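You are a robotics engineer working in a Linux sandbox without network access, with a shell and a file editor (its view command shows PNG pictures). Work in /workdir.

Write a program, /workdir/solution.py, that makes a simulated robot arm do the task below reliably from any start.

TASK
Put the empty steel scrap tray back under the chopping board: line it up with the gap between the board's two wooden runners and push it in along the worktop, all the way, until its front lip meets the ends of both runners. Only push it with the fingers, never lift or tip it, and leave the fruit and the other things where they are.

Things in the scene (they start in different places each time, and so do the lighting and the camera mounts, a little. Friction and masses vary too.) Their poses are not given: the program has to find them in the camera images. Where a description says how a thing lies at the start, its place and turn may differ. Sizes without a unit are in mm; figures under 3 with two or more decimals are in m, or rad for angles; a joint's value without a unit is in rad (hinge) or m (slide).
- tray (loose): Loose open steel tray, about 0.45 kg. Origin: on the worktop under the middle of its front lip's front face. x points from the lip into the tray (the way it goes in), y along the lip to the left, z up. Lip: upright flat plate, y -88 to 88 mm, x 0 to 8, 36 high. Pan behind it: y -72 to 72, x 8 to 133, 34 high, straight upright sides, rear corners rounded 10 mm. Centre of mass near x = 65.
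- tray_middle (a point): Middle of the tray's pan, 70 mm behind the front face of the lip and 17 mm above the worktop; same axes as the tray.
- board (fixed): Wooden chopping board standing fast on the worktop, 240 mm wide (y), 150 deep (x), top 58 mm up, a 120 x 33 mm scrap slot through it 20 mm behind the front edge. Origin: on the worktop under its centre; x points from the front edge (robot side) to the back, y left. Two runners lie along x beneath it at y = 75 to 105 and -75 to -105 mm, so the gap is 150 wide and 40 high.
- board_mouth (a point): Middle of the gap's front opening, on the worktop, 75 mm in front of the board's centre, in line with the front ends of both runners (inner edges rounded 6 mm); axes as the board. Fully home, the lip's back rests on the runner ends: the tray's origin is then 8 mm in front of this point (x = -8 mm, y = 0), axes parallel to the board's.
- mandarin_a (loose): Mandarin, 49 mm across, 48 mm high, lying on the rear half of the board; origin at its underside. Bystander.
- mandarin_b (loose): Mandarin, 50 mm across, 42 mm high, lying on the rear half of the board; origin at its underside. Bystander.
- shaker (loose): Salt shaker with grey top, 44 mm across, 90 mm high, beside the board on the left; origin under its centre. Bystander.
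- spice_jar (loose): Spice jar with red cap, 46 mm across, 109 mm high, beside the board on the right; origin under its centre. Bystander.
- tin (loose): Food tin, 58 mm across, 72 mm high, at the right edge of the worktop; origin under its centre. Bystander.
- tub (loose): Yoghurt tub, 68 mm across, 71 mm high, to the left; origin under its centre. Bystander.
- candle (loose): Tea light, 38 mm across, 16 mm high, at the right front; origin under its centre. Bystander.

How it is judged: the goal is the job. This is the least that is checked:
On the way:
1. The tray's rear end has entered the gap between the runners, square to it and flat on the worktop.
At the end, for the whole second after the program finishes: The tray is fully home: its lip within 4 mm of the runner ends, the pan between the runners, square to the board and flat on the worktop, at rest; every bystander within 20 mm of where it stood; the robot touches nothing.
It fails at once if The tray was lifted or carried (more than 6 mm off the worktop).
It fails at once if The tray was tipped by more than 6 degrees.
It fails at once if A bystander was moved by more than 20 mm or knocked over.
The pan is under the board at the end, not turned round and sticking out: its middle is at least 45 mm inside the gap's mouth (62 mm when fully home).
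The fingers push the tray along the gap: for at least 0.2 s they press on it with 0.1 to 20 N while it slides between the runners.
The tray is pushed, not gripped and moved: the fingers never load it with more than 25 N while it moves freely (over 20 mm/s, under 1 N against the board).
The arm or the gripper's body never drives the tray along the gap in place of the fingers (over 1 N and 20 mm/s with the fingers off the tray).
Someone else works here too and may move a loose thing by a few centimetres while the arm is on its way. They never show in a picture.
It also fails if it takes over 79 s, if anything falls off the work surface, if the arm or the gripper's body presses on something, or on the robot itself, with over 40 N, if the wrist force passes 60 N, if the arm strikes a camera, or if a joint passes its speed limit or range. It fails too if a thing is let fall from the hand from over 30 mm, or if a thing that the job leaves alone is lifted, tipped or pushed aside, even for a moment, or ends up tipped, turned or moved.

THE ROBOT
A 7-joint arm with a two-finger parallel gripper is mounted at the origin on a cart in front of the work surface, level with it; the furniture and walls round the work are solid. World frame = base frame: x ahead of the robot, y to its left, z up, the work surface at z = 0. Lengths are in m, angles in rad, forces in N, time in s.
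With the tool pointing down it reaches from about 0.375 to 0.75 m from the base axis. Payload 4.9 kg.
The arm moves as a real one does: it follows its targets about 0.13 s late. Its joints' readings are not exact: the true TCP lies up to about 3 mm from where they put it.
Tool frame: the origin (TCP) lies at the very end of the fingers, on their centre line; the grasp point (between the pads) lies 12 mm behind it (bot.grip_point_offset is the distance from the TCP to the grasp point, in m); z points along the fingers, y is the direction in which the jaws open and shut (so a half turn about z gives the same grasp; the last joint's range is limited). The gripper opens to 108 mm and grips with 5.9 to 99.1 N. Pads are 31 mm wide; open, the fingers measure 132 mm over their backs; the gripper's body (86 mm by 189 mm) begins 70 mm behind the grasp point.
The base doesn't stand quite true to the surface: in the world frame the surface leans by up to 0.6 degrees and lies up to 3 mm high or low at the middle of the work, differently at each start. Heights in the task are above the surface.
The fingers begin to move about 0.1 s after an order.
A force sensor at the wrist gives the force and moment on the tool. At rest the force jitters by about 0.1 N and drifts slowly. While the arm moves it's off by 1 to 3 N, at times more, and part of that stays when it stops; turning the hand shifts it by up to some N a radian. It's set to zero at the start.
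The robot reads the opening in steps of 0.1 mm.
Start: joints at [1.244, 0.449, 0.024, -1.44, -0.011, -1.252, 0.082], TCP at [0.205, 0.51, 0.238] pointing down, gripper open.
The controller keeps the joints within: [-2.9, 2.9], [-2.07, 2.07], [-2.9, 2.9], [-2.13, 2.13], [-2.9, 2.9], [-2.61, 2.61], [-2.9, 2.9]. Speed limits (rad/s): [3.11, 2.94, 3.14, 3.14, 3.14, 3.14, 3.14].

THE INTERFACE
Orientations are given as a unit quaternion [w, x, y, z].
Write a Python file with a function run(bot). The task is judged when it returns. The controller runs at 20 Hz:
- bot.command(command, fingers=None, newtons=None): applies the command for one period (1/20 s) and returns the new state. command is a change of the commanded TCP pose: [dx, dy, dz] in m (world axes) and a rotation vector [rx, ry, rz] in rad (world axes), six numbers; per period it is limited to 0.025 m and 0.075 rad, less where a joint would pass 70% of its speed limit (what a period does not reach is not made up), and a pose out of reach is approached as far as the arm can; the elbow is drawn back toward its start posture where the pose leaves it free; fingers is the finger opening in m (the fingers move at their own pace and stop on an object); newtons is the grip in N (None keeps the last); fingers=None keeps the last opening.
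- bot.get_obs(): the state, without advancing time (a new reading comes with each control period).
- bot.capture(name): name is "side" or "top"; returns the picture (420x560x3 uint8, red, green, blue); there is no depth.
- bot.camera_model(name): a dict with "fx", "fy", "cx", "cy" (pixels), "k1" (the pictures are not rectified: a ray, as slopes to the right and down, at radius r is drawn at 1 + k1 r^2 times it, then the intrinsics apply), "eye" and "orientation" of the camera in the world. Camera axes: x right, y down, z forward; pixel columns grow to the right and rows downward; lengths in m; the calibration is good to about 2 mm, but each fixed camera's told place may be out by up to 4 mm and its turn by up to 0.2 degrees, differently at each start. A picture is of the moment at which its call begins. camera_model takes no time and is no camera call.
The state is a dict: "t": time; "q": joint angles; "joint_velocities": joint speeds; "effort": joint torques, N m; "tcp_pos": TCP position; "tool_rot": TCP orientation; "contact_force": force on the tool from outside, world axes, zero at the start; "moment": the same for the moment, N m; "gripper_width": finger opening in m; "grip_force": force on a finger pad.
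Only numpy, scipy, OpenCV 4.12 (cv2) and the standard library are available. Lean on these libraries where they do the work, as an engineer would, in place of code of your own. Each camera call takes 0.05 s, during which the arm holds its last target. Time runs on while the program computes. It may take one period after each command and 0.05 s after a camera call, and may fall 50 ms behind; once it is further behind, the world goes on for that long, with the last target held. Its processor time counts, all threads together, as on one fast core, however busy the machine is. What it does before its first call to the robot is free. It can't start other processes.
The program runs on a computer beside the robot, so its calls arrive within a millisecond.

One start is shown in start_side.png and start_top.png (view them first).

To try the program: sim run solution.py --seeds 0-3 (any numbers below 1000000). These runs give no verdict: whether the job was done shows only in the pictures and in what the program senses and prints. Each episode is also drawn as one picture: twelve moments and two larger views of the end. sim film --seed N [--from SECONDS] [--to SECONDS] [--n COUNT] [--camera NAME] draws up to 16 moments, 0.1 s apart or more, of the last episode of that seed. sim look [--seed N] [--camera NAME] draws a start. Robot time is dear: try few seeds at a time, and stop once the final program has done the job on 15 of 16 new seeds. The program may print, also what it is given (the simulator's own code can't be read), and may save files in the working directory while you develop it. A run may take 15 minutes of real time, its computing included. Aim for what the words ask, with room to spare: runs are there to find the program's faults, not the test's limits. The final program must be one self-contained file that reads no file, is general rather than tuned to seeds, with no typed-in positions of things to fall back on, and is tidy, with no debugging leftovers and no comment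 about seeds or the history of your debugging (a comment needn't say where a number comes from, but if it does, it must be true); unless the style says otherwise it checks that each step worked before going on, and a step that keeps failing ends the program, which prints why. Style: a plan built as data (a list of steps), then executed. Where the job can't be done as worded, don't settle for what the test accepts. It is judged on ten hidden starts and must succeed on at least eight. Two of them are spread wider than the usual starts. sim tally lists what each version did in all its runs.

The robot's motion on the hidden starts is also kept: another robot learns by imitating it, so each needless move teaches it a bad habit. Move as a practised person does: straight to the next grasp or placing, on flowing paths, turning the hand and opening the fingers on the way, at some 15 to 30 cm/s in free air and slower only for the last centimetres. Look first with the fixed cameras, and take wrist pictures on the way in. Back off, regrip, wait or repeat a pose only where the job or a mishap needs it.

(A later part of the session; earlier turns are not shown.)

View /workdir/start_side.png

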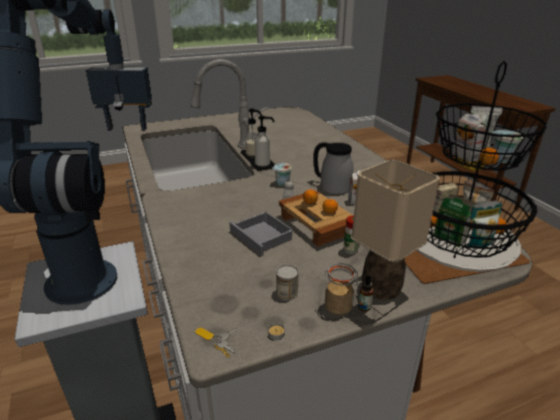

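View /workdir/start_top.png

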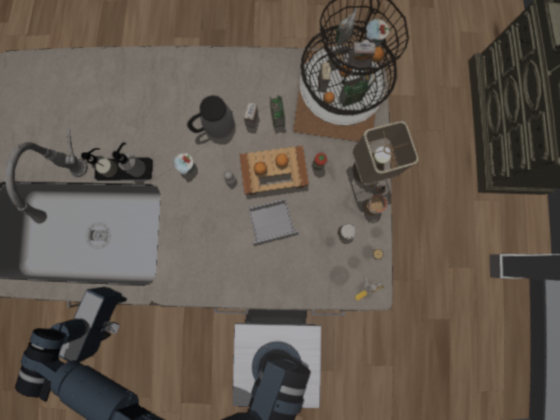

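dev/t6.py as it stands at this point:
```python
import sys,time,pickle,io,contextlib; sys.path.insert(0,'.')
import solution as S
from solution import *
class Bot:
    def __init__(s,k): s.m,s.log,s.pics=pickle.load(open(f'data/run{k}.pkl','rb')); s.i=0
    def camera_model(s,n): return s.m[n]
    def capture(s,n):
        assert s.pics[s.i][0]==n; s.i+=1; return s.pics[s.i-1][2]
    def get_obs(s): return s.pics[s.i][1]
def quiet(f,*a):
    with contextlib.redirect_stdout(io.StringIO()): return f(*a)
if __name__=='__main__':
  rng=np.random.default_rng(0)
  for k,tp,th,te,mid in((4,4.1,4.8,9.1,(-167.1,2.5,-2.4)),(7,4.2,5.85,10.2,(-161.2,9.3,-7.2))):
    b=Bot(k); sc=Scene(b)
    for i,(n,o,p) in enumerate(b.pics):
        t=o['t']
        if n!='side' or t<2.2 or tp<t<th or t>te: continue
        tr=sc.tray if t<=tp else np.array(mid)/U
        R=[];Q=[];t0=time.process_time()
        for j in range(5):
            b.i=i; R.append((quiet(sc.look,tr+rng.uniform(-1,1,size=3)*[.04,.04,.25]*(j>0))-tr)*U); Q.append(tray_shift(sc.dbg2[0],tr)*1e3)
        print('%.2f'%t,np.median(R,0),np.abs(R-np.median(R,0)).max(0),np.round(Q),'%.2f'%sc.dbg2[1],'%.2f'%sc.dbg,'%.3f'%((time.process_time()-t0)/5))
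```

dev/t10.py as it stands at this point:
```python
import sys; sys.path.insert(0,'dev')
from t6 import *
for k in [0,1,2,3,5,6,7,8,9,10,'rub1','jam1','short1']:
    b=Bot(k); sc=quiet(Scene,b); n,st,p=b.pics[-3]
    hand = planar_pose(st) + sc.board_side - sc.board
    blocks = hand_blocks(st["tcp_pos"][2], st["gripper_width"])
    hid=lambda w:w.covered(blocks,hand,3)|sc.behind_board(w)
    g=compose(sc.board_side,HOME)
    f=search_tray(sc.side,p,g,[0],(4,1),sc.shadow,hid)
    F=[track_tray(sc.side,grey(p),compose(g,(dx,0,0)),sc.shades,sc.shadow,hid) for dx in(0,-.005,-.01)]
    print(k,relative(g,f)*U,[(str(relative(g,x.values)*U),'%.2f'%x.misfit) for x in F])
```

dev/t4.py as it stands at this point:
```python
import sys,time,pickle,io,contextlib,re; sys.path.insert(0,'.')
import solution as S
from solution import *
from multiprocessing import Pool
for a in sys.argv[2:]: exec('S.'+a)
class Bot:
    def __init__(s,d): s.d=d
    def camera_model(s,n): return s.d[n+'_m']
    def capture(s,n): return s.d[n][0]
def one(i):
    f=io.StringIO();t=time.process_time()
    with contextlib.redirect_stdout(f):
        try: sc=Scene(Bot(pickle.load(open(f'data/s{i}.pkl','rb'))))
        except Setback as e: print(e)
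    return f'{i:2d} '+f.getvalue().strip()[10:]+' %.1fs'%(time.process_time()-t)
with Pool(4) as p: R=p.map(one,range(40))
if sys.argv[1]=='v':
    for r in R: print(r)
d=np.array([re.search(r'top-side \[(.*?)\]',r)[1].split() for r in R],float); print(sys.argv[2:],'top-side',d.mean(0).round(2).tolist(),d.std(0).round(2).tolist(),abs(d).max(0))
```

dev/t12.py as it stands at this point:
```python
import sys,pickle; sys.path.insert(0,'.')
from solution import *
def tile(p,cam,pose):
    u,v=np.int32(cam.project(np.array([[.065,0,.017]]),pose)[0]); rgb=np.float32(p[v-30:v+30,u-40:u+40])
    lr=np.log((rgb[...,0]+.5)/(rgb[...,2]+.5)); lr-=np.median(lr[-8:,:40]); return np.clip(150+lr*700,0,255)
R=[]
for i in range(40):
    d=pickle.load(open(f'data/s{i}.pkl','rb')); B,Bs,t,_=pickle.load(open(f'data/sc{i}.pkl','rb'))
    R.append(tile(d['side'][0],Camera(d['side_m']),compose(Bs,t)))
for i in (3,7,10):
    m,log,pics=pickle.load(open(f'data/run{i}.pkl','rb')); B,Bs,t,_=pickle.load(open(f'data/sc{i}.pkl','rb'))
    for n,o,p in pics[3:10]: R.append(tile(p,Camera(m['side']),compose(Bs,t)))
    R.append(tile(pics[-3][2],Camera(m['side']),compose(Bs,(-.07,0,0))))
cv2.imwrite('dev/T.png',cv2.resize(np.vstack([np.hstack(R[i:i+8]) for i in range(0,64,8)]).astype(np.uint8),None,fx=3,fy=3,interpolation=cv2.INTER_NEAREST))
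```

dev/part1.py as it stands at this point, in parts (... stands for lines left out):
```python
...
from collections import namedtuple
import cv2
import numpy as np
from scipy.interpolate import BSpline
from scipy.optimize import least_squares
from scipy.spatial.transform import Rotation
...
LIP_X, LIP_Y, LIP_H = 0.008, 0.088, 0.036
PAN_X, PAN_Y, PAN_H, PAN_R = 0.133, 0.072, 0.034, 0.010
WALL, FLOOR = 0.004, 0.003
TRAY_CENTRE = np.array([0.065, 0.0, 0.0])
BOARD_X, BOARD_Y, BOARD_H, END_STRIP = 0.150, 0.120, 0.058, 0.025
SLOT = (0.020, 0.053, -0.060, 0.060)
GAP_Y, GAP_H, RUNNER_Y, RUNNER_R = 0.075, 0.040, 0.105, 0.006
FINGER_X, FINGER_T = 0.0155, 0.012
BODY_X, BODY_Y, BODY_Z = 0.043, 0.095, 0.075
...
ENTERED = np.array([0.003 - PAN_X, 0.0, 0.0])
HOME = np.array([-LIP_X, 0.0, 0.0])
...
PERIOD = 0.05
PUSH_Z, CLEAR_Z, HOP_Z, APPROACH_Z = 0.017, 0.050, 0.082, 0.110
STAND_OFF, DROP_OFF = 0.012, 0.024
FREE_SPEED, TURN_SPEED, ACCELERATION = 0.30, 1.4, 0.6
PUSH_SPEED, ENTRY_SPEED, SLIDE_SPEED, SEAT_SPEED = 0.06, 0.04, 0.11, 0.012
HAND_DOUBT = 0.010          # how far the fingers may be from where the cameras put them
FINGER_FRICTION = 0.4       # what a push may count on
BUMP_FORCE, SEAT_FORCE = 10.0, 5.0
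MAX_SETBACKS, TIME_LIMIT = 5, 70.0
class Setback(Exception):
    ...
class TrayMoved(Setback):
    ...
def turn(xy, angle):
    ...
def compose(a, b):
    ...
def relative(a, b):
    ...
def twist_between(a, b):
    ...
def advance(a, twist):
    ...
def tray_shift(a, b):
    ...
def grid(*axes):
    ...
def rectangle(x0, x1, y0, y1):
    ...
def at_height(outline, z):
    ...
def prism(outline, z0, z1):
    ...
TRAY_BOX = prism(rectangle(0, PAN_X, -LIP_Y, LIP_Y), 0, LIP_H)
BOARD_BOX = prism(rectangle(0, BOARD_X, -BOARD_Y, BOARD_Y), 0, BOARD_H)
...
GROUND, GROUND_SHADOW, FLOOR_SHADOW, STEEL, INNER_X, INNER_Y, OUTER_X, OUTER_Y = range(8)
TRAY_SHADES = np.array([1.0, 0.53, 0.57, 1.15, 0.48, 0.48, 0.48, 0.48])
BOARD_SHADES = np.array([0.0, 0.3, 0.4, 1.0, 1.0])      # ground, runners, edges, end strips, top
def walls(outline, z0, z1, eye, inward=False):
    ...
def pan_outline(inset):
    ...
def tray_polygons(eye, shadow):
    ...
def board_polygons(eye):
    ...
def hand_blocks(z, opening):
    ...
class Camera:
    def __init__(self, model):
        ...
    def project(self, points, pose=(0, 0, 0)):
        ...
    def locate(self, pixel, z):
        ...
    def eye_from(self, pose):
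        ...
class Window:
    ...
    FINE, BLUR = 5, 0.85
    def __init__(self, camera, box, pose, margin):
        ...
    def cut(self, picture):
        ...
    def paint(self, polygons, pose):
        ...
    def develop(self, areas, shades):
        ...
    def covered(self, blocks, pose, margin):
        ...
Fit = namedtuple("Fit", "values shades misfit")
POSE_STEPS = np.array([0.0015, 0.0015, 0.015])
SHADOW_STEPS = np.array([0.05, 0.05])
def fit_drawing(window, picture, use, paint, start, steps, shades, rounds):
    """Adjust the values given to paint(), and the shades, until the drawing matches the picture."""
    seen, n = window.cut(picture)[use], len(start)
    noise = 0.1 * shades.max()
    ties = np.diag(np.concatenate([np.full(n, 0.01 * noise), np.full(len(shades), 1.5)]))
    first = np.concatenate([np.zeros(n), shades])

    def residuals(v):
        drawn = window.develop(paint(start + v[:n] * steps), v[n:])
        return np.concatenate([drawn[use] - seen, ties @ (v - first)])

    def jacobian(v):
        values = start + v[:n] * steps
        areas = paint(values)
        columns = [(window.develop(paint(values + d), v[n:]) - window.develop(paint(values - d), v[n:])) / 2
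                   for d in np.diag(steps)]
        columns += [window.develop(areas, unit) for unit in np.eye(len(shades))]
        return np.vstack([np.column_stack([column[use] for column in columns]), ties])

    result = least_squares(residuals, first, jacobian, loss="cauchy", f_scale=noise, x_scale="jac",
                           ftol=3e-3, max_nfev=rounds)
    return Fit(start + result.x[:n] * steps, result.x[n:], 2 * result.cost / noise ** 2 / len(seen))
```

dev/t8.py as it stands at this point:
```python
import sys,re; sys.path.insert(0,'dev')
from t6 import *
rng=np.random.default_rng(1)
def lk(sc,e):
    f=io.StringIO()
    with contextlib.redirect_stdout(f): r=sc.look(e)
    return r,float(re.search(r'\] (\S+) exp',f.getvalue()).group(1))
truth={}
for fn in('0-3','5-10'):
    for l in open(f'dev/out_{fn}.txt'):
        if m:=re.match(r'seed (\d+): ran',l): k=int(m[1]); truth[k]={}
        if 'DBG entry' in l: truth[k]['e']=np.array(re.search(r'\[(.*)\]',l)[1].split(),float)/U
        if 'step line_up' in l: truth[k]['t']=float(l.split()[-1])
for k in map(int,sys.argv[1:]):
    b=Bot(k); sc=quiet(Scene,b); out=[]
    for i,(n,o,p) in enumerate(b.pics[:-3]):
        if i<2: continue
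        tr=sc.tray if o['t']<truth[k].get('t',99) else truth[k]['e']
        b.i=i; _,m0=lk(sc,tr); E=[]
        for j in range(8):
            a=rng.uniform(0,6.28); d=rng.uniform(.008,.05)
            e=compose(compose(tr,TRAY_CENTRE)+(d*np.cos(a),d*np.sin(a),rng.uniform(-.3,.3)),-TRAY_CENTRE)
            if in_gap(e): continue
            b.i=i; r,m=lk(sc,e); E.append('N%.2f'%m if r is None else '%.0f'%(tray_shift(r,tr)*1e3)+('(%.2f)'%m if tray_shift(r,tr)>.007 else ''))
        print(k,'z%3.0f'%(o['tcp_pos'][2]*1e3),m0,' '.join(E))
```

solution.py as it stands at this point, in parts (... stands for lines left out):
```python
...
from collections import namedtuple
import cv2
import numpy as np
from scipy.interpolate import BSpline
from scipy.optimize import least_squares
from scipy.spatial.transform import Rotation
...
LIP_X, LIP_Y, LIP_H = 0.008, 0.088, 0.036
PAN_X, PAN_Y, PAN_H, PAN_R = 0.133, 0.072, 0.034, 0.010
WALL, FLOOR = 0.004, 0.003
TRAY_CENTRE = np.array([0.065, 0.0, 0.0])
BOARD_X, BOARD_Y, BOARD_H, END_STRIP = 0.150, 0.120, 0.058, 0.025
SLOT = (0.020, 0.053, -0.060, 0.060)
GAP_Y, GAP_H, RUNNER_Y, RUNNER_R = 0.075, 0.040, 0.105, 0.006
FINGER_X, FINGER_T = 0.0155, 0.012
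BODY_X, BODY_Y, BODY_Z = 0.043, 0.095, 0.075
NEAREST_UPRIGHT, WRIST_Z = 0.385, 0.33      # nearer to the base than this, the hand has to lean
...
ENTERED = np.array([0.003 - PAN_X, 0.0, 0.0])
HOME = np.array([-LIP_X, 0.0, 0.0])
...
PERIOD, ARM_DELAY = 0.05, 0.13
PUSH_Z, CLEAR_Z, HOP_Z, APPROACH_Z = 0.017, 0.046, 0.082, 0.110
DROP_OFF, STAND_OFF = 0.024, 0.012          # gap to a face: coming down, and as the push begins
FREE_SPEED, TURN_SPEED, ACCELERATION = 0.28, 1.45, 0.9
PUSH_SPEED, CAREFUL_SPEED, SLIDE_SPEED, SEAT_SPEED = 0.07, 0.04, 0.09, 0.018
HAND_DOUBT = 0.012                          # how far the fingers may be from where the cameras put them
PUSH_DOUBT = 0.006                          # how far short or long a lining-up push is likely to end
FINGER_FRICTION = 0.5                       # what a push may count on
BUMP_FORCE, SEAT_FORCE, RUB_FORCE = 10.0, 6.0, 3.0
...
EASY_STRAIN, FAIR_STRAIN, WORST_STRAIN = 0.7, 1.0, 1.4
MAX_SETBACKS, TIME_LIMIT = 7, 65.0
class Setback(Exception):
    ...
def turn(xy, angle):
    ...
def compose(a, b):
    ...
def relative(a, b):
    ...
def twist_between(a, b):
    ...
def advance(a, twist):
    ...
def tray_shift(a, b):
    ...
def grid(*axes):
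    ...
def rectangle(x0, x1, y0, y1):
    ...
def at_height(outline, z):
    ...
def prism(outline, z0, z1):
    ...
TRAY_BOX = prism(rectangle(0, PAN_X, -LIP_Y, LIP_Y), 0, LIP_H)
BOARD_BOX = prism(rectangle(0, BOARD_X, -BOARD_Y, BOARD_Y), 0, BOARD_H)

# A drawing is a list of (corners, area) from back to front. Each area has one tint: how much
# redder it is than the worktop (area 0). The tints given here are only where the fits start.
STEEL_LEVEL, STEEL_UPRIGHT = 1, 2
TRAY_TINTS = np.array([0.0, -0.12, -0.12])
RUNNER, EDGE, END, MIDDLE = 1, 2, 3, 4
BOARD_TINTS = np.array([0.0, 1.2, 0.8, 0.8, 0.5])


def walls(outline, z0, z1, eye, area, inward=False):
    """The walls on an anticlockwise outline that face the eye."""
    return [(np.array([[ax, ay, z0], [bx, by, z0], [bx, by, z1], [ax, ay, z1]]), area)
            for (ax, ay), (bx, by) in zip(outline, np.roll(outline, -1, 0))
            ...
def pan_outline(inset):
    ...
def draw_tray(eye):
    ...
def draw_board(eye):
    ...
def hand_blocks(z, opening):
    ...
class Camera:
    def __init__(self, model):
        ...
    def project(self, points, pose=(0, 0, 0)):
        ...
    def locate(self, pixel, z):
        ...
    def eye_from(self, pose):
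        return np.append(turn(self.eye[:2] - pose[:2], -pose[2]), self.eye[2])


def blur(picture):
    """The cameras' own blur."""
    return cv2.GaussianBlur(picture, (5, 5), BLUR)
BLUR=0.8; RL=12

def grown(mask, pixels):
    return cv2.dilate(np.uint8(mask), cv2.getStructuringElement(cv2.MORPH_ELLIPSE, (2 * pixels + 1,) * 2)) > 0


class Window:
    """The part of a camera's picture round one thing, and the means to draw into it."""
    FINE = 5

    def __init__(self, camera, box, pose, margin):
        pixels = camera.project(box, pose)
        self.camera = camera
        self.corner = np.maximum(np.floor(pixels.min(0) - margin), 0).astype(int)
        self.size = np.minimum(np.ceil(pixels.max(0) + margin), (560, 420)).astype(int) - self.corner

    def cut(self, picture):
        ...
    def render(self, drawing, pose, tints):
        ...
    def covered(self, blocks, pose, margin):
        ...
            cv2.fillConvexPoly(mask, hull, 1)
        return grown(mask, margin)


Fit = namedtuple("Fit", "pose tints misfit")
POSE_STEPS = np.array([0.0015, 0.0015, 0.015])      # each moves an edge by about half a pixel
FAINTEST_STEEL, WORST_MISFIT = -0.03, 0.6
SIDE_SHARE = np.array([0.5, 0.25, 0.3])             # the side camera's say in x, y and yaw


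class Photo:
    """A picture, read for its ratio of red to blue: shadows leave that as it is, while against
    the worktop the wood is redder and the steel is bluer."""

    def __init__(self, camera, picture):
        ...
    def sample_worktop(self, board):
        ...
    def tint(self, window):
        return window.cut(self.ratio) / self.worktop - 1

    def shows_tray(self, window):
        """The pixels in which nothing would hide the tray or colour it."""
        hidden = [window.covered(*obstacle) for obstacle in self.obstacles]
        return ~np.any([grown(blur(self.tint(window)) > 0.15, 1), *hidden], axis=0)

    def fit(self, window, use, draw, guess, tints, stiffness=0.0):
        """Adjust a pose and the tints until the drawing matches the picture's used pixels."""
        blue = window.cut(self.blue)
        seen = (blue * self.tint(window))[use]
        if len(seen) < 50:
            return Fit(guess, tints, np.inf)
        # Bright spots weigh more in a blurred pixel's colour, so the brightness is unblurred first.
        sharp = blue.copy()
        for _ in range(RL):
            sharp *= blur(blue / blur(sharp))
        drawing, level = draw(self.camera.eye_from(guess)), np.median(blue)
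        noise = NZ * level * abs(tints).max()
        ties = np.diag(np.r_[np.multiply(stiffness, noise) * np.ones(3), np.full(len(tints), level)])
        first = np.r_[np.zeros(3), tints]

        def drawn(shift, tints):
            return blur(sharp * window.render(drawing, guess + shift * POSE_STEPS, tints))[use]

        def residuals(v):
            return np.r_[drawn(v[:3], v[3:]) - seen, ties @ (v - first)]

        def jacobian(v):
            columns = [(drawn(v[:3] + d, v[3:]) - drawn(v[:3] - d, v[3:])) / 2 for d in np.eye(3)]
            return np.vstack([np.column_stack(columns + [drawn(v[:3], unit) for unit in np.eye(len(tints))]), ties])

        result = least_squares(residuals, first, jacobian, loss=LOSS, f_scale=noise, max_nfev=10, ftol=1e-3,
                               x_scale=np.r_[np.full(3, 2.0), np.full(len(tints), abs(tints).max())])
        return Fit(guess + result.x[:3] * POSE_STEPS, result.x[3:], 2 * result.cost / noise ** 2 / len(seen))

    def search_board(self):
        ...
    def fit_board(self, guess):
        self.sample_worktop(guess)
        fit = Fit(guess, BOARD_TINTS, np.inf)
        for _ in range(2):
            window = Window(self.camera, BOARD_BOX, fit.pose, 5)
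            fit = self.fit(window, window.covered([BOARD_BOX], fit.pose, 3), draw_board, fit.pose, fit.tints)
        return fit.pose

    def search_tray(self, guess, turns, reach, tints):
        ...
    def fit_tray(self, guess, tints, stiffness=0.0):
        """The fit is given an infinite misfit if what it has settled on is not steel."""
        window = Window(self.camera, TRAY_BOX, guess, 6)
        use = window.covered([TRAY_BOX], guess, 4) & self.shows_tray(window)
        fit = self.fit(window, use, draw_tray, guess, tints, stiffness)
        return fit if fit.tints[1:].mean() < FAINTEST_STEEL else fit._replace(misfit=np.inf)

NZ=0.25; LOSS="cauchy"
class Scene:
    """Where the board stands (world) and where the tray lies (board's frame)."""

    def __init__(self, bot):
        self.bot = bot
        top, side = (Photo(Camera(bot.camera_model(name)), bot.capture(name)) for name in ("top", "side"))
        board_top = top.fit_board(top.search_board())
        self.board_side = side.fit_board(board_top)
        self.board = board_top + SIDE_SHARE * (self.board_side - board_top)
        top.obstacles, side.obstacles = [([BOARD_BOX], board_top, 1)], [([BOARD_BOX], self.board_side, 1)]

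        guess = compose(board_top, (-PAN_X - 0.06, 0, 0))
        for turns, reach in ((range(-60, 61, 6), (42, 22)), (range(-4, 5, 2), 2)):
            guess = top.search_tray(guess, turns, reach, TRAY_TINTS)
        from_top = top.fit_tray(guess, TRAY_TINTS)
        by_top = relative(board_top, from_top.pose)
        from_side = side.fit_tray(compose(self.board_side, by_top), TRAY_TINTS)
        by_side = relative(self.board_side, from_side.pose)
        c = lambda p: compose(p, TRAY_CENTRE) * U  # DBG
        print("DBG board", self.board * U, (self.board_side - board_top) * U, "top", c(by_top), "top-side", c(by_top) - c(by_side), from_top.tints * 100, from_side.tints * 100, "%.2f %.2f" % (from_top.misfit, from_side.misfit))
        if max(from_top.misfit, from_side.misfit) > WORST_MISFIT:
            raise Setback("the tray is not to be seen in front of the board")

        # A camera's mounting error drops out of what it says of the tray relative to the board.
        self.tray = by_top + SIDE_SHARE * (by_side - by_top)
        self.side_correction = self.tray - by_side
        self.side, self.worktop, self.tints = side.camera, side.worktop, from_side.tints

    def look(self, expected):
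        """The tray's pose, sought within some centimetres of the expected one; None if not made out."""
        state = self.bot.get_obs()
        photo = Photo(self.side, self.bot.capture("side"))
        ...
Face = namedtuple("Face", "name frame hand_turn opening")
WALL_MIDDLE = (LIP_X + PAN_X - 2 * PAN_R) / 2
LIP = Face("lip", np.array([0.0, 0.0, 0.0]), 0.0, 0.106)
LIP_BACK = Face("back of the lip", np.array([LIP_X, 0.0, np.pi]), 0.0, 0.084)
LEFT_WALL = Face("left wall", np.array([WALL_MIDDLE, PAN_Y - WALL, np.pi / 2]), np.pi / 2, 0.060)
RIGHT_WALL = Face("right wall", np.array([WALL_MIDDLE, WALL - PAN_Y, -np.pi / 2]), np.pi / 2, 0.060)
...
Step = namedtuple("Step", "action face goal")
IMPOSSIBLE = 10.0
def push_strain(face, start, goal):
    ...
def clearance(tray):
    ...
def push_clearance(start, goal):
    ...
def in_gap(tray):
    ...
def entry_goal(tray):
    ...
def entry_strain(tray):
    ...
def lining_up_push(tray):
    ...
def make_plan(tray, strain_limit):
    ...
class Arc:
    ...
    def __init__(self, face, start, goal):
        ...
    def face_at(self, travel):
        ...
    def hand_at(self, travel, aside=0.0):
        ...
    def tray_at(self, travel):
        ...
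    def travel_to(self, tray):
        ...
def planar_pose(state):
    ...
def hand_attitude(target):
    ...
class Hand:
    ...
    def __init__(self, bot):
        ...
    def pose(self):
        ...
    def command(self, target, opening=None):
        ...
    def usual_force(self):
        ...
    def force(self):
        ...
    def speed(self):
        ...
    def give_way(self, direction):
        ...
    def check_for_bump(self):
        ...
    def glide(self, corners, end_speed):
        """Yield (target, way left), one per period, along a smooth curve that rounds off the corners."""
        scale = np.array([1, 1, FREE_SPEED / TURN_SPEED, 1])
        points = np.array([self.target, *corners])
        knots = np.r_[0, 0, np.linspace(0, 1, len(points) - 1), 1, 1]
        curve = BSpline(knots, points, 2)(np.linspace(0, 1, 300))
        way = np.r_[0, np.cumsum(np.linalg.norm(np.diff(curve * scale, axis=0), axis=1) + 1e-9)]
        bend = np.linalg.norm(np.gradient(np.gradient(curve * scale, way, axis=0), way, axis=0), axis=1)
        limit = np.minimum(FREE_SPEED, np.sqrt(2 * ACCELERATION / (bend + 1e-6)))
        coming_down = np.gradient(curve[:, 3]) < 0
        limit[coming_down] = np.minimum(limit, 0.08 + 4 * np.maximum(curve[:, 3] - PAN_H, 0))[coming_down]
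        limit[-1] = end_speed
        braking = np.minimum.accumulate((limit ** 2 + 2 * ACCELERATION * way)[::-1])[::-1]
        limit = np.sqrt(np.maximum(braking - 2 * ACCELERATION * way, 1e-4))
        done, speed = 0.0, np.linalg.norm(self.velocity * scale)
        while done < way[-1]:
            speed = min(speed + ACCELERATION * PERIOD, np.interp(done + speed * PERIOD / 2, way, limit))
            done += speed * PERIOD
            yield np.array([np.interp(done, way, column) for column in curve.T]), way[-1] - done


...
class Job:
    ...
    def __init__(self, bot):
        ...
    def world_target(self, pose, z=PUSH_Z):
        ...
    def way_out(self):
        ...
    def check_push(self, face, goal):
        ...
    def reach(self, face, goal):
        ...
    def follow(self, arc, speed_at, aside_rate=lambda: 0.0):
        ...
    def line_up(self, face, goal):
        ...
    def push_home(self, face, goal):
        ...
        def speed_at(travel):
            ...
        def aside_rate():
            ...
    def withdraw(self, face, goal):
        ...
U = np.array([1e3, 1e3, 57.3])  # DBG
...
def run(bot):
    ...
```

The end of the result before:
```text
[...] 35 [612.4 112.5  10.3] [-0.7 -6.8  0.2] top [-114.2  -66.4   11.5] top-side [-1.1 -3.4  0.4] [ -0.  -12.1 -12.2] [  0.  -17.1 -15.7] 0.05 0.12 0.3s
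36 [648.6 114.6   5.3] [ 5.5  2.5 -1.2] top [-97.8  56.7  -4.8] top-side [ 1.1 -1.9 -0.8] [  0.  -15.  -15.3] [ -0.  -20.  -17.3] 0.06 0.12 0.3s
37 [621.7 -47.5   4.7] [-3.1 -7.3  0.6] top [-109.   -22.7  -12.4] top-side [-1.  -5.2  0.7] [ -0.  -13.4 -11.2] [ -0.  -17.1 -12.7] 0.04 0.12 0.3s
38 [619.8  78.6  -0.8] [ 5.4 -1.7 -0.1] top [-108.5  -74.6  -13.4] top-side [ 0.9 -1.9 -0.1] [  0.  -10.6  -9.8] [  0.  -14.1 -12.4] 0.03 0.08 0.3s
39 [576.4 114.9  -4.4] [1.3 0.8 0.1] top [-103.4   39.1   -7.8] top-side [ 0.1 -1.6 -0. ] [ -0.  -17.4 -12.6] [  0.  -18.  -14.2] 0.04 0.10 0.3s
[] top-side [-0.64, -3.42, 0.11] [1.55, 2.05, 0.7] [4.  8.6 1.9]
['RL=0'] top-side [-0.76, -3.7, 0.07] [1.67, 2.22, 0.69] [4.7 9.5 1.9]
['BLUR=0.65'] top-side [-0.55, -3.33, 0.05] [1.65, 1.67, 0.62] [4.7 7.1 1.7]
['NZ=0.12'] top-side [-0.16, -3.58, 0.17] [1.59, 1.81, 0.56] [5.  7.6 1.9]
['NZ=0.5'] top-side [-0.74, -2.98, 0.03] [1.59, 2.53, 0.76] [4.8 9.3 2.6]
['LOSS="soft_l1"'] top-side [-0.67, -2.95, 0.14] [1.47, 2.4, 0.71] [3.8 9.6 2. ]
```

```bash
cd /workdir; python3 - <<'E'
s=open('solution.py').read()
s=s.replace('''    def fit(self, window, use, draw, guess, tints, stiffness=0.0):
        """Adjust a pose and the tints until the drawing matches the picture's used pixels."""
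        blue = window.cut(self.blue)
        seen = (blue * self.tint(window))[use]''','''    def fit(self, window, use, light, draw, guess, tints, stiffness=0.0):
        """Adjust a pose and the tints until the drawing, under the given light, matches the used pixels."""
        seen = (window.cut(self.blue) * self.tint(window))[use]''')
s=s.replace('''        # Bright spots weigh more in a blurred pixel's colour, so the brightness is unblurred first.
        sharp = blue.copy()
        for _ in range(RL):
            sharp *= blur(blue / blur(sharp))
''','').replace("np.median(blue)","np.median(light)").replace("blur(sharp * window","blur(light * window")
s=s.replace("fit = self.fit(window, window.covered([BOARD_BOX], fit.pose, 3), draw_board, fit.pose, fit.tints)","""fit = self.fit(window, window.covered([BOARD_BOX], fit.pose, 3), np.median(window.cut(self.blue)),
                           draw_board, fit.pose, fit.tints)""")
s=s.replace("        fit = self.fit(window, use, draw_tray,","        fit = self.fit(window, use, unblurred(window.cut(self.blue)), draw_tray,")
s=s.replace("BLUR=0.8; RL=12\n",'''BLUR=0.8; RL=12

def unblurred(picture):
    """Richardson-Lucy deconvolution; it tells which side of an edge weighs more in a pixel's colour."""
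    sharp = picture.copy()
    for _ in range(RL):
        sharp *= blur(picture / blur(sharp))
    return sharp

''')
s=s.replace("BOARD_TINTS = np.array([0.0, 1.2, 0.8, 0.8, 0.5])","BOARD_TINTS = np.array([0.0, 0.25, 0.3, 0.7, 0.6])")
s=s.replace("        c = lambda p:","        self.dbg=(board_top,self.board_side,from_top.pose,from_side.pose)  # DBG\n        c = lambda p:")
open('solution.py','w').write(s)
s=open('dev/t4.py').read()
s=s.replace("    return f'{i:2d} '","""    B,Bs,t,dbg=pickle.load(open(f'data/sc{i}.pkl','rb')); Bt=(B-np.array([.5,.25,.3])*Bs)/(1-np.array([.5,.25,.3])); c=lambda p:compose(p,TRAY_CENTRE)
    old=np.array([Bt,Bs,c(dbg[1][1].values[:3]),c(compose(Bs,t))]); new=np.array([*sc.dbg[:2],c(sc.dbg[2]),c(sc.dbg[3])])
    return (new-old)*U,f'{i:2d} '""").replace("if sys.argv[1]","D=np.array([r[0] for r in R]);R=[r[1] for r in R]; print(D.mean(0).ravel(),'\\n',D.std(0).ravel(),'\\n',abs(D-D.mean(0)).max(0).ravel())\nif sys.argv[1]")
s=s.replace("class Bot:","import v3\nS.TrayView=v3.TrayView; S.Fit0=S.Fit\nclass UP(pickle.Unpickler):\n    def find_class(s,m,n): return getattr(v3,n) if m=='solution' else super().find_class(m,n)\nclass Bot:").replace("pickle.load(open(f'data/sc{i}.pkl','rb'))","UP(open(f'data/sc{i}.pkl','rb')).load()")
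open('dev/t4.py','w').write(s)
E
export OPENBLAS_NUM_THREADS=1; for a in RL=12 RL=0 RL=30 BLUR=0.65 BLUR=0.95 NZ=0.12 NZ=0.5; do python3 dev/t4.py q $a; done
```

```text
multiprocessing.pool.RemoteTraceback: 
"""
Traceback (most recent call last):
  File "/workdir/dev/t4.py", line 21, in one
    return (new-old)*U,f'{i:2d} '+f.getvalue().strip()[10:]+' %.1fs'%(time.process_time()-t)
                                                            ~~~~~~~~^^~~~~~~~~~~~~~~~~~~~~~~
TypeError: only length-1 arrays can be converted to Python scalars
"""

The above exception was the direct cause of the following exception:

Traceback (most recent call last):
  File "/workdir/dev/t4.py", line 22, in <module>
    with Pool(4) as p: R=p.map(one,range(40))
                         ~~~~~^^^^^^^^^^^^^^^
TypeError: only length-1 arrays can be converted to Python scalars
multiprocessing.pool.RemoteTraceback: 
"""
Traceback (most recent call last):
  File "/workdir/dev/t4.py", line 21, in one
    return (new-old)*U,f'{i:2d} '+f.getvalue().strip()[10:]+' %.1fs'%(time.process_time()-t)
                                                            ~~~~~~~~^^~~~~~~~~~~~~~~~~~~~~~~
TypeError: only length-1 arrays can be converted to Python scalars
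"""

The above exception was the direct cause of the following exception:

Traceback (most recent call last):
  File "/workdir/dev/t4.py", line 22, in <module>
    with Pool(4) as p: R=p.map(one,range(40))
                         ~~~~~^^^^^^^^^^^^^^^
TypeError: only length-1 arrays can be converted to Python scalars
multiprocessing.pool.RemoteTraceback: 
"""
Traceback (most recent call last):
  File "/workdir/dev/t4.py", line 21, in one
    return (new-old)*U,f'{i:2d} '+f.getvalue().strip()[10:]+' %.1fs'%(time.process_time()-t)
                                                            ~~~~~~~~^^~~~~~~~~~~~~~~~~~~~~~~
TypeError: only length-1 arrays can be converted to Python scalars
"""

The above exception was the direct cause of the following exception:

Traceback (most recent call last):
  File "/workdir/dev/t4.py", line 22, in <module>
    with Pool(4) as p: R=p.map(one,range(40))
                         ~~~~~^^^^^^^^^^^^^^^
TypeError: only length-1 arrays can be converted to Python scalars
multiprocessing.pool.RemoteTraceback: 
"""
Traceback (most recent call last):
  File "/workdir/dev/t4.py", line 21, in one
    return (new-old)*U,f'{i:2d} '+f.getvalue().strip()[10:]+' %.1fs'%(time.process_time()-t)
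                                                            ~~~~~~~~^^~~~~~~~~~~~~~~~~~~~~~~
TypeError: only length-1 arrays can be converted to Python scalars
"""

The above exception was the direct cause of the following exception:

Traceback (most recent call last):
  File "/workdir/dev/t4.py", line 22, in <module>
    with Pool(4) as p: R=p.map(one,range(40))
                         ~~~~~^^^^^^^^^^^^^^^
TypeError: only length-1 arrays can be converted to Python scalars
multiprocessing.pool.RemoteTraceback: 
"""
Traceback (most recent call last):
  File "/workdir/dev/t4.py", line 21, in one
    return (new-old)*U,f'{i:2d} '+f.getvalue().strip()[10:]+' %.1fs'%(time.process_time()-t)
                                                            ~~~~~~~~^^~~~~~~~~~~~~~~~~~~~~~~
TypeError: only length-1 arrays can be converted to Python scalars
"""

The above exception was the direct cause of the following exception:

Traceback (most recent call last):
  File "/workdir/dev/t4.py", line 22, in <module>
    with Pool(4) as p: R=p.map(one,range(40))
                         ~~~~~^^^^^^^^^^^^^^^
TypeError: only length-1 arrays can be converted to Python scalars
multiprocessing.pool.RemoteTraceback: 
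"""
Traceback (most recent call last):
  File "/workdir/dev/t4.py", line 21, in one
    return (new-old)*U,f'{i:2d} '+f.getvalue().strip()[10:]+' %.1fs'%(time.process_time()-t)
                                                            ~~~~~~~~^^~~~~~~~~~~~~~~~~~~~~~~
TypeError: only length-1 arrays can be converted to Python scalars
"""

The above exception was the direct cause of the following exception:

Traceback (most recent call last):
  File "/workdir/dev/t4.py", line 22, in <module>
    with Pool(4) as p: R=p.map(one,range(40))
                         ~~~~~^^^^^^^^^^^^^^^
TypeError: only length-1 arrays can be converted to Python scalars
multiprocessing.pool.RemoteTraceback: 
"""
Traceback (most recent call last):
  File "/workdir/dev/t4.py", line 21, in one
    return (new-old)*U,f'{i:2d} '+f.getvalue().strip()[10:]+' %.1fs'%(time.process_time()-t)
                                                            ~~~~~~~~^^~~~~~~~~~~~~~~~~~~~~~~
TypeError: only length-1 arrays can be converted to Python scalars
"""

The above exception was the direct cause of the following exception:

Traceback (most recent call last):
  File "/workdir/dev/t4.py", line 22, in <module>
    with Pool(4) as p: R=p.map(one,range(40))
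                         ~~~~~^^^^^^^^^^^^^^^
TypeError: only length-1 arrays can be converted to Python scalars
```

```bash
cd /workdir; sed -i 's/B,Bs,t,dbg=/B,Bs,tt,dbg=/; s/compose(Bs,t))/compose(Bs,tt))/' dev/t4.py; export OPENBLAS_NUM_THREADS=1; python3 dev/t4.py q RL=12 && for a in RL=0 RL=30 BLUR=0.65 BLUR=0.95 NZ=0.12 NZ=0.5; do python3 dev/t4.py q $a; done
```

```text
[-0.   0.1  0.  -0.   0.2 -0.  -0.4  0.1  0.1  0.6  1.2 -0.2] 
 [0.2 0.4 0.1 0.4 1.1 0.2 0.9 1.6 0.3 0.7 1.  0.5] 
 [0.4 1.4 0.2 1.  3.6 0.6 1.9 4.6 0.7 1.6 2.7 1.5]
['RL=12'] top-side [-0.09, -2.06, 0.34] [1.2, 1.65, 0.46] [2.7 6.1 1.7]
[-0.   0.1  0.  -0.   0.2 -0.  -0.4  0.1  0.1  0.7  1.4 -0.2] 
 [0.2 0.4 0.1 0.4 1.1 0.2 0.8 1.6 0.3 0.6 0.9 0.5] 
 [0.4 1.4 0.2 1.  3.6 0.6 1.8 4.2 0.6 1.7 2.6 0.9]
['RL=0'] top-side [-0.26, -2.24, 0.39] [1.2, 1.75, 0.63] [2.9 6.8 1.9]
[-0.   0.1  0.  -0.   0.2 -0.  -0.4  0.1  0.1  0.6  1.2 -0.1] 
 [0.2 0.4 0.1 0.4 1.1 0.2 0.9 1.6 0.3 0.6 0.9 0.4] 
 [0.4 1.4 0.2 1.  3.6 0.6 1.9 4.6 0.7 1.3 2.4 0.9]
['RL=30'] top-side [-0.12, -2.02, 0.32] [1.14, 1.66, 0.51] [2.6 6.2 1.5]
[ 0.1  0.1 -0.   0.   0.2  0.  -0.4  0.   0.1  0.6  1.3 -0.2] 
 [0.2 0.3 0.1 0.4 1.2 0.2 0.9 1.6 0.3 0.6 0.9 0.4] 
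 [0.4 1.3 0.2 1.1 3.8 0.5 2.  4.5 0.7 1.3 2.7 1.1]
['BLUR=0.65'] top-side [-0.26, -2.18, 0.39] [1.14, 1.74, 0.48] [2.8 7.  1.7]
[-0.1  0.  -0.  -0.   0.   0.  -0.3  0.1  0.1  0.6  1.  -0.1] 
 [0.2 0.4 0.1 0.4 1.2 0.2 0.9 1.6 0.3 0.7 0.9 0.5] 
 [0.4 1.4 0.2 1.  4.  0.6 1.9 4.3 0.7 1.5 2.3 1.2]
['BLUR=0.95'] top-side [0.05, -2.08, 0.36] [1.15, 1.78, 0.51] [3.  7.4 1.2]
[ 0.   0.   0.   0.1 -0.1 -0.  -0.4  0.1  0.1  0.5  1.  -0.2] 
 [0.2 0.3 0.1 0.5 1.  0.2 0.9 1.6 0.3 0.7 1.  0.5] 
 [0.5 0.8 0.3 1.1 3.3 0.4 2.  4.2 0.7 1.6 2.4 1. ]
['NZ=0.12'] top-side [-0.05, -1.99, 0.24] [1.11, 1.79, 0.55] [2.8 7.2 1.9]
[-0.1  0.1 -0.   0.1  0.8  0.1 -0.4  0.1  0.1  0.6  1.2 -0.2] 
 [0.2 0.3 0.1 0.6 1.4 0.3 0.8 1.7 0.3 0.6 0.9 0.4] 
 [0.5 0.8 0.3 1.4 4.4 0.8 1.9 4.4 0.8 1.2 2.7 1. ]
['NZ=0.5'] top-side [-0.01, -1.67, 0.49] [1.15, 2.02, 0.61] [3.  8.  2.1]
```

```bash
cd /workdir; python3 - <<'E'
s=open('solution.py').read()
a=s.index("BLUR=0.8; RL=12"); b=s.index("def grown")
s=s[:a]+"\n\n"+s[b:]
s=s.replace("(5, 5), BLUR)","(5, 5), 0.8)").replace("unblurred(window.cut(self.blue))","window.cut(self.blue)").replace("NZ * level","0.25 * level").replace("loss=LOSS",'loss="cauchy"').replace('NZ=0.25; LOSS="cauchy"\n','\n')
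s=s.replace('''        # A camera's mounting error drops out of what it says of the tray relative to the board.
        self.tray = by_top + SIDE_SHARE * (by_side - by_top)
        self.side_correction = self.tray - by_side
''','''        # The top camera places the tray best relative to the board, but the arm will block its view.
        self.tray, self.side_correction = by_top, by_top - by_side
''').replace("# the side camera's say in x, y and yaw","# the side camera's say in the board's pose")
s=s.replace("        self.dbg=(board_top,self.board_side,from_top.pose,from_side.pose)  # DBG\n","")
s=s.replace("0.08 + 4 * np.maximum(curve[:, 3] - PAN_H, 0)","0.06 + 5 * np.maximum(curve[:, 3] - 0.04, 0)")
open('solution.py','w').write(s)
s=open('dev/t8.py').read()
s=s.replace("        if i<2: continue\n","        if i<2: continue\n").replace("b.i=i; _,m0=lk(sc,tr); E=[]","b.i=i; t0=time.process_time(); r0,m0=lk(sc,tr); dt=time.process_time()-t0; E=[]").replace("m0,' '.join(E))","m0,(r0-tr)*U,'%.0fms'%(dt*1e3),' '.join(E))").replace("for j in range(8)","for j in range(6)")
open('dev/t8.py','w').write(s)
E
cat > dev/t10.py <<'E'
import sys; sys.path.insert(0,'dev')
from t6 import *
for k in [0,1,2,3,4,5,6,7,8,9,10,'rub1','jam1','short1']:
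    b=Bot(k); sc=quiet(Scene,b); b.i=len(b.pics)-3; print(k,end=' '); sc.look(HOME)
for k in ['rub1','jam1']:
    b=Bot(k); sc=quiet(Scene,b); e=sc.tray
    for i in range(2,len(b.pics)-3):
        b.i=i; r=sc.look(e); e=e if r is None else r
E
export OPENBLAS_NUM_THREADS=1; (python3 dev/t8.py 0 1 2 >dev/a & python3 dev/t8.py 3 5 >dev/b & python3 dev/t8.py 6 7 >dev/c & python3 dev/t8.py 8 9 10 > dev/d; wait); cat dev/a dev/b dev/c dev/d; python3 dev/t10.py
```

```text
0 z151 0.06 [ 0.1 -0.1  0.2] 62ms 1 2 1 2 3 1
0 z116 0.06 [-0.  0.  0.] 74ms 1 1 1 1 2 1
0 z 86 0.09 [-0.1 -0.7  0.8] 76ms 2 2 2 1 1 2
0 z 59 0.13 [-0.7 -0.7  0.7] 57ms 2 2 2 1 2 3
0 z 31 0.14 [-0.9 -0.2  0.7] 79ms 2 2 3 3 3 3
1 z162 0.06 [-0.6 -1.1  0.5] 53ms 2 3 3 1 3 3
1 z125 0.06 [-0.4 -1.3  0.6] 68ms 2 2 2 3 1 3
1 z 91 0.06 [-0.6 -1.2  0.9] 70ms 3 1 1 1 2 2
1 z 61 0.07 [-1.1 -1.1  1.3] 59ms 2 3 3 3 2 3
1 z 32 0.08 [-0.8 -0.2  0.9] 66ms 3 3 3 1 3 3
2 z147 0.06 [ 0.1 -0.3 -0.1] 71ms 1 1 1 0 2 1
2 z116 0.07 [ 0.1 -0.5  0.2] 71ms 1 2 1 1 2 0
2 z 87 0.09 [-0.1 -0.8  0.4] 53ms 1 1 1 2 1 2
2 z 80 0.08 [ 1.8  0.3 -0. ] 59ms 2 2 2 2 2 2
2 z 82 0.07 [ 1.5  0.6 -0.5] 63ms 2 2 2 2 2 3
2 z 76 0.08 [ 1.8  1.5 -0.7] 64ms 2 3 3 3 3 3
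2 z 59 0.06 [ 1.6  1.3 -0.5] 77ms 3 3 2 3 3 3
2 z 31 0.06 [ 1.5  1.3 -0.4] 70ms 3 3 2 3 3 2
3 z151 0.09 [-0. -0.  0.] 71ms 5 2 1 2 2 2
3 z116 0.09 [-0.1  0.   0.1] 67ms 1 1 2 2 2 1
3 z 85 0.14 [0.3 0.6 0.1] 77ms 2 1 1 3 1 1
3 z 80 0.14 [-0.7  2.2  0.5] 64ms 4 7(0.12) 5 4 4 5
3 z 82 0.11 [-1.4  0.1  0.9] 72ms 4 4 5 4 4 3
3 z 76 0.1 [-1.8  0.3  1. ] 71ms 3 3 3 4 4 3
3 z 54 0.11 [-1.7  1.2  0.4] 76ms 4 3 3 2 4 3
3 z 31 0.11 [-2.4  1.2  0.7] 68ms 4 5 5 3 4 3
5 z154 0.08 [-0.1 -0.2 -0.1] 61ms 1 0 0 1 1 0
5 z117 0.09 [ 0.2  0.8 -0.2] 59ms 1 2 1 1 1 2
5 z 91 0.1 [-0.2 -1.1 -0.3] 61ms 3 2 3 4 2 2
5 z 81 0.12 [ 0.9 -1.8 -0.8] 67ms 3 6 3 4 6 4
5 z 83 0.1 [ 1.4  0.2 -1. ] 66ms 3 4 2 3 3 6
5 z 76 0.08 [ 1.1 -0.5 -0.9] 65ms 3 5 4 3 3 3
5 z 54 0.08 [ 0.6 -0.4 -0.8] 65ms 2 3 3 3 2 1
5 z 32 0.07 [ 1.  -0.5 -0.9] 66ms 3 2 4 3 3 2
6 z159 0.06 [-0.  0.  0.] 54ms 5 1 0 0 0 0
6 z120 0.07 [-0.1 -0.  -0. ] 54ms 0 0 1 1 0 0
6 z 92 0.07 [ 0.   0.1 -0. ] 61ms 0 1 1 0 1 0
6 z 81 0.08 [ 0.4 -1.3  0.1] 63ms 2 1 1 2 1 2
6 z 82 0.08 [ 0.7 -1.6  0.5] 53ms 2 2 2 2 2 2
6 z 76 0.08 [ 0.9 -0.5 -0.1] 51ms 2 2 2 3 1 2
6 z 54 0.07 [ 0.6  0.1 -0.2] 61ms 1 2 1 1 1 1
6 z 31 0.09 [ 0.7 -0.3 -0.1] 57ms 1 1 2 1 1 1
7 z145 0.08 [ 0.  0. -0.] 62ms 2 0 2 1 1 1
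7 z115 0.11 [-0.3 -0.4 -0.7] 65ms 2 1 7(0.10) 3 1 1
7 z 87 0.17 [-1.3 -0.4  0.3] 67ms 4 2 3 2 3 2
7 z 82 0.14 [ 1.3  5.6 -1.1] 69ms 5 5 4 6 5 6
7 z 83 0.15 [0.3 2.  0. ] 74ms 4 4 2 3 4 3
7 z 76 0.15 [ 0.1  3.  -0.3] 65ms 3 3 4 4 3 3
7 z 55 0.18 [ 0.3  4.8 -1. ] 74ms 5 4 5 4 5 3
7 z 32 0.23 [ 0.   4.7 -0.5] 74ms 5 4 5 5 3 7
8 z147 0.07 [-0.3  0.3 -0.1] 75ms 1 3 1 1 2 0
8 z113 0.1 [-0.1 -0.2 -0. ] 91ms 1 2 3 1 0 1
8 z 90 0.16 [-0.1 -0.8  0.2] 63ms 1 1 0 2 1 1
8 z 81 0.14 [-1.3 -3.1  0.5] 66ms 4 4 4 5 4 4
8 z 82 0.14 [-1.3 -3.2  0.6] 73ms 5 5 4 4 4 5
8 z 76 0.13 [-1.2 -1.6  0.1] 79ms 2 3 3 3 6 3
8 z 54 0.14 [-2.  -1.8  0.6] 65ms 4 3 4 3 6 3
8 z 32 0.14 [-2.6 -2.5  0.6] 69ms 3 3 5 3 4 4
9 z152 0.05 [ 0. -0. -0.] 57ms 3 1 2 1 1 0
9 z120 0.06 [-0.1 -1.2  0.8] 76ms 1 2 4 2 4 2
9 z 89 0.08 [0.2 0.1 0. ] 64ms 3 1 1 2 2 2
9 z 80 0.07 [ 1.3 -3.2  0.6] 69ms 4 6 4 4 4 3
9 z 82 0.06 [ 0.8 -2.7  0.1] 58ms 4 4 3 5 3 4
9 z 83 0.09 [ 0.1 -5.2  0.7] 64ms 4 5 5 4 5 6
9 z 79 0.09 [ 0.8 -3.4 -0.5] 62ms 5 5 5 5 5 4
9 z 59 0.08 [-0.3 -4.3  0.7] 61ms 6 3 4 4 5 4
9 z 31 0.1 [-1.  -5.2  1.3] 69ms 4 3 4 4 6 4
10 z151 0.09 [-0.  0.  0.] 67ms 1 1 1 1 1 1
10 z119 0.1 [-0.4  1.1 -0.4] 72ms 1 1 2 1 1 1
10 z 89 0.11 [-0. -0. -0.] 74ms 1 1 2 2 1 1
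10 z 81 0.2 [-1.  -1.5  0.3] 57ms 1 2 1 1 2 1
10 z 82 0.15 [-0.5 -0.7  0.3] 60ms 0 1 0 1 1 1
10 z 76 0.1 [-0.8 -0.2  0. ] 64ms 1 1 1 1 1 1
10 z 54 0.1 [-0.8 -0.1  0.1] 70ms 1 1 1 1 1 1
10 z 32 0.1 [-1.  -1.   0.4] 86ms 3 1 1 1 1 1
0 DBG look 7.78 [-4.8  0.2  1. ] 0.10 exp [-8.  0.  0.] z 86 2
1 DBG look 7.40 [-7.  -1.4  0.8] 0.12 exp [-8.  0.  0.] z 87 2
2 DBG look 10.57 [-4.   1.  -0.4] 0.15 exp [-8.  0.  0.] z 86 2
3 DBG look 10.95 [-4.   0.2  0.8] 0.22 exp [-8.  0.  0.] z 86 2
4 DBG look 13.43 [-19.4  -0.4  -0. ] 0.18 exp [-8.  0.  0.] z 86 2
5 DBG look 11.32 [ 1.4  0.7 -0.7] 0.23 exp [-8.  0.  0.] z 87 2
6 DBG look 10.31 [-7.  -0.1  0.5] 0.15 exp [-8.  0.  0.] z 86 2
7 DBG look 11.71 [-32.    3.7   0.1] 0.19 exp [-8.  0.  0.] z 87 2
8 DBG look 11.66 [-4.3 -0.3 -0. ] 0.18 exp [-8.  0.  0.] z 86 2
9 DBG look 11.72 [-21.3   0.6   0.1] 0.16 exp [-8.  0.  0.] z 86 2
10 DBG look 11.26 [-3.9  0.6 -0.5] 0.34 exp [-8.  0.  0.] z 87 2
rub1 DBG look 17.34 [-6.7 -1.7  1.6] 0.10 exp [-8.  0.  0.] z 87 2
jam1 DBG look 16.80 [-7.1 -1.4  1.4] 0.10 exp [-8.  0.  0.] z 87 2
short1 DBG look 7.00 [-18.3  -2.5   1.9] 0.16 exp [-8.  0.  0.] z 85 2
DBG look 1.90 [-173.8  -12.2   -1.9] 0.06 exp [-173.1  -11.2   -2.5] z 144 1
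DBG look 2.30 [-173.8  -12.2   -1.9] 0.06 exp [-173.8  -12.2   -1.9] z 109 1
DBG look 2.60 [-174.1  -12.2   -1.7] 0.06 exp [-173.8  -12.2   -1.9] z 77 1
DBG look 2.95 [-174.4  -11.8   -1.3] 0.08 exp [-174.1  -12.2   -1.7] z 36 1
DBG look 4.55 [-128.1  -12.     0.7] 0.09 exp [-174.4  -11.8   -1.3] z 17 2
DBG look 4.92 [-128.4  -11.3    0.3] 0.09 exp [-128.1  -12.     0.7] z 34 1
DBG look 5.37 [-129.7  -11.9    0.6] 0.08 exp [-128.4  -11.3    0.3] z 75 1
DBG look 6.27 [-130.2  -13.5    1.5] 0.09 exp [-129.7  -11.9    0.6] z 84 1
DBG look 6.72 [-130.5  -13.6    1.6] 0.12 exp [-130.2  -13.5    1.5] z 81 1
DBG look 7.02 [-130.5  -13.6    1.6] 0.10 exp [-130.5  -13.6    1.6] z 69 1
DBG look 9.17 [-130.2    1.1    2.2] 0.09 exp [-130.5  -13.6    1.6] z 83 2
DBG look 9.32 [-130.2    1.2    2.2] 0.09 exp [-130.2    1.1    2.2] z 84 1
DBG look 9.72 [-130.2    1.2    2.2] 0.10 exp [-130.2    1.2    2.2] z 84 1
DBG look 9.97 [-130.3    1.3    2.2] 0.10 exp [-130.2    1.2    2.2] z 74 1
DBG look 11.67 [-173.8   -4.3    1.4] 0.09 exp [-130.3    1.3    2.2] z 18 2
DBG look 12.24 [-174.2   -5.5    1.7] 0.08 exp [-173.8   -4.3    1.4] z 74 1
DBG look 12.49 [-173.1   -4.2    0.8] 0.08 exp [-174.2   -5.5    1.7] z 76 1
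DBG look 12.84 [-173.7   -4.3    1.6] 0.09 exp [-173.1   -4.2    0.8] z 36 1
DBG look 1.90 [-173.8  -12.2   -1.9] 0.06 exp [-173.1  -11.2   -2.5] z 144 1
DBG look 2.30 [-173.8  -12.2   -1.9] 0.06 exp [-173.8  -12.2   -1.9] z 109 1
DBG look 2.60 [-174.1  -12.2   -1.7] 0.06 exp [-173.8  -12.2   -1.9] z 77 1
DBG look 2.95 [-174.4  -11.8   -1.3] 0.08 exp [-174.1  -12.2   -1.7] z 36 1
DBG look 4.65 [-130.6  -19.6    0.5] 0.11 exp [-174.4  -11.8   -1.3] z 18 2
DBG look 5.70 [-131.7  -21.4    1.1] 0.10 exp [-130.6  -19.6    0.5] z 84 1
DBG look 6.15 [-132.7  -22.8    2. ] 0.11 exp [-131.7  -21.4    1.1] z 80 1
DBG look 6.45 [-132.7  -22.1    2.1] 0.10 exp [-132.7  -22.8    2. ] z 67 1
DBG look 8.75 [-130.8    2.6    1.3] 0.08 exp [-132.7  -22.1    2.1] z 83 2
DBG look 8.85 [-130.8    2.6    1.3] 0.08 exp [-130.8    2.6    1.3] z 83 1
DBG look 9.25 [-130.8    2.6    1.3] 0.09 exp [-130.8    2.6    1.3] z 84 1
DBG look 9.50 [-131.5    2.5    1.8] 0.09 exp [-130.8    2.6    1.3] z 76 1
DBG look 11.20 [-174.1   -4.3    1.4] 0.09 exp [-131.5    2.5    1.8] z 18 2
DBG look 11.70 [-175.    -5.2    1.7] 0.09 exp [-174.1   -4.3    1.4] z 74 1
DBG look 11.95 [-174.1   -4.2    0.5] 0.08 exp [-175.    -5.2    1.7] z 76 1
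DBG look 12.30 [-175.3   -4.9    1.7] 0.09 exp [-174.1   -4.2    0.5] z 36 1
```

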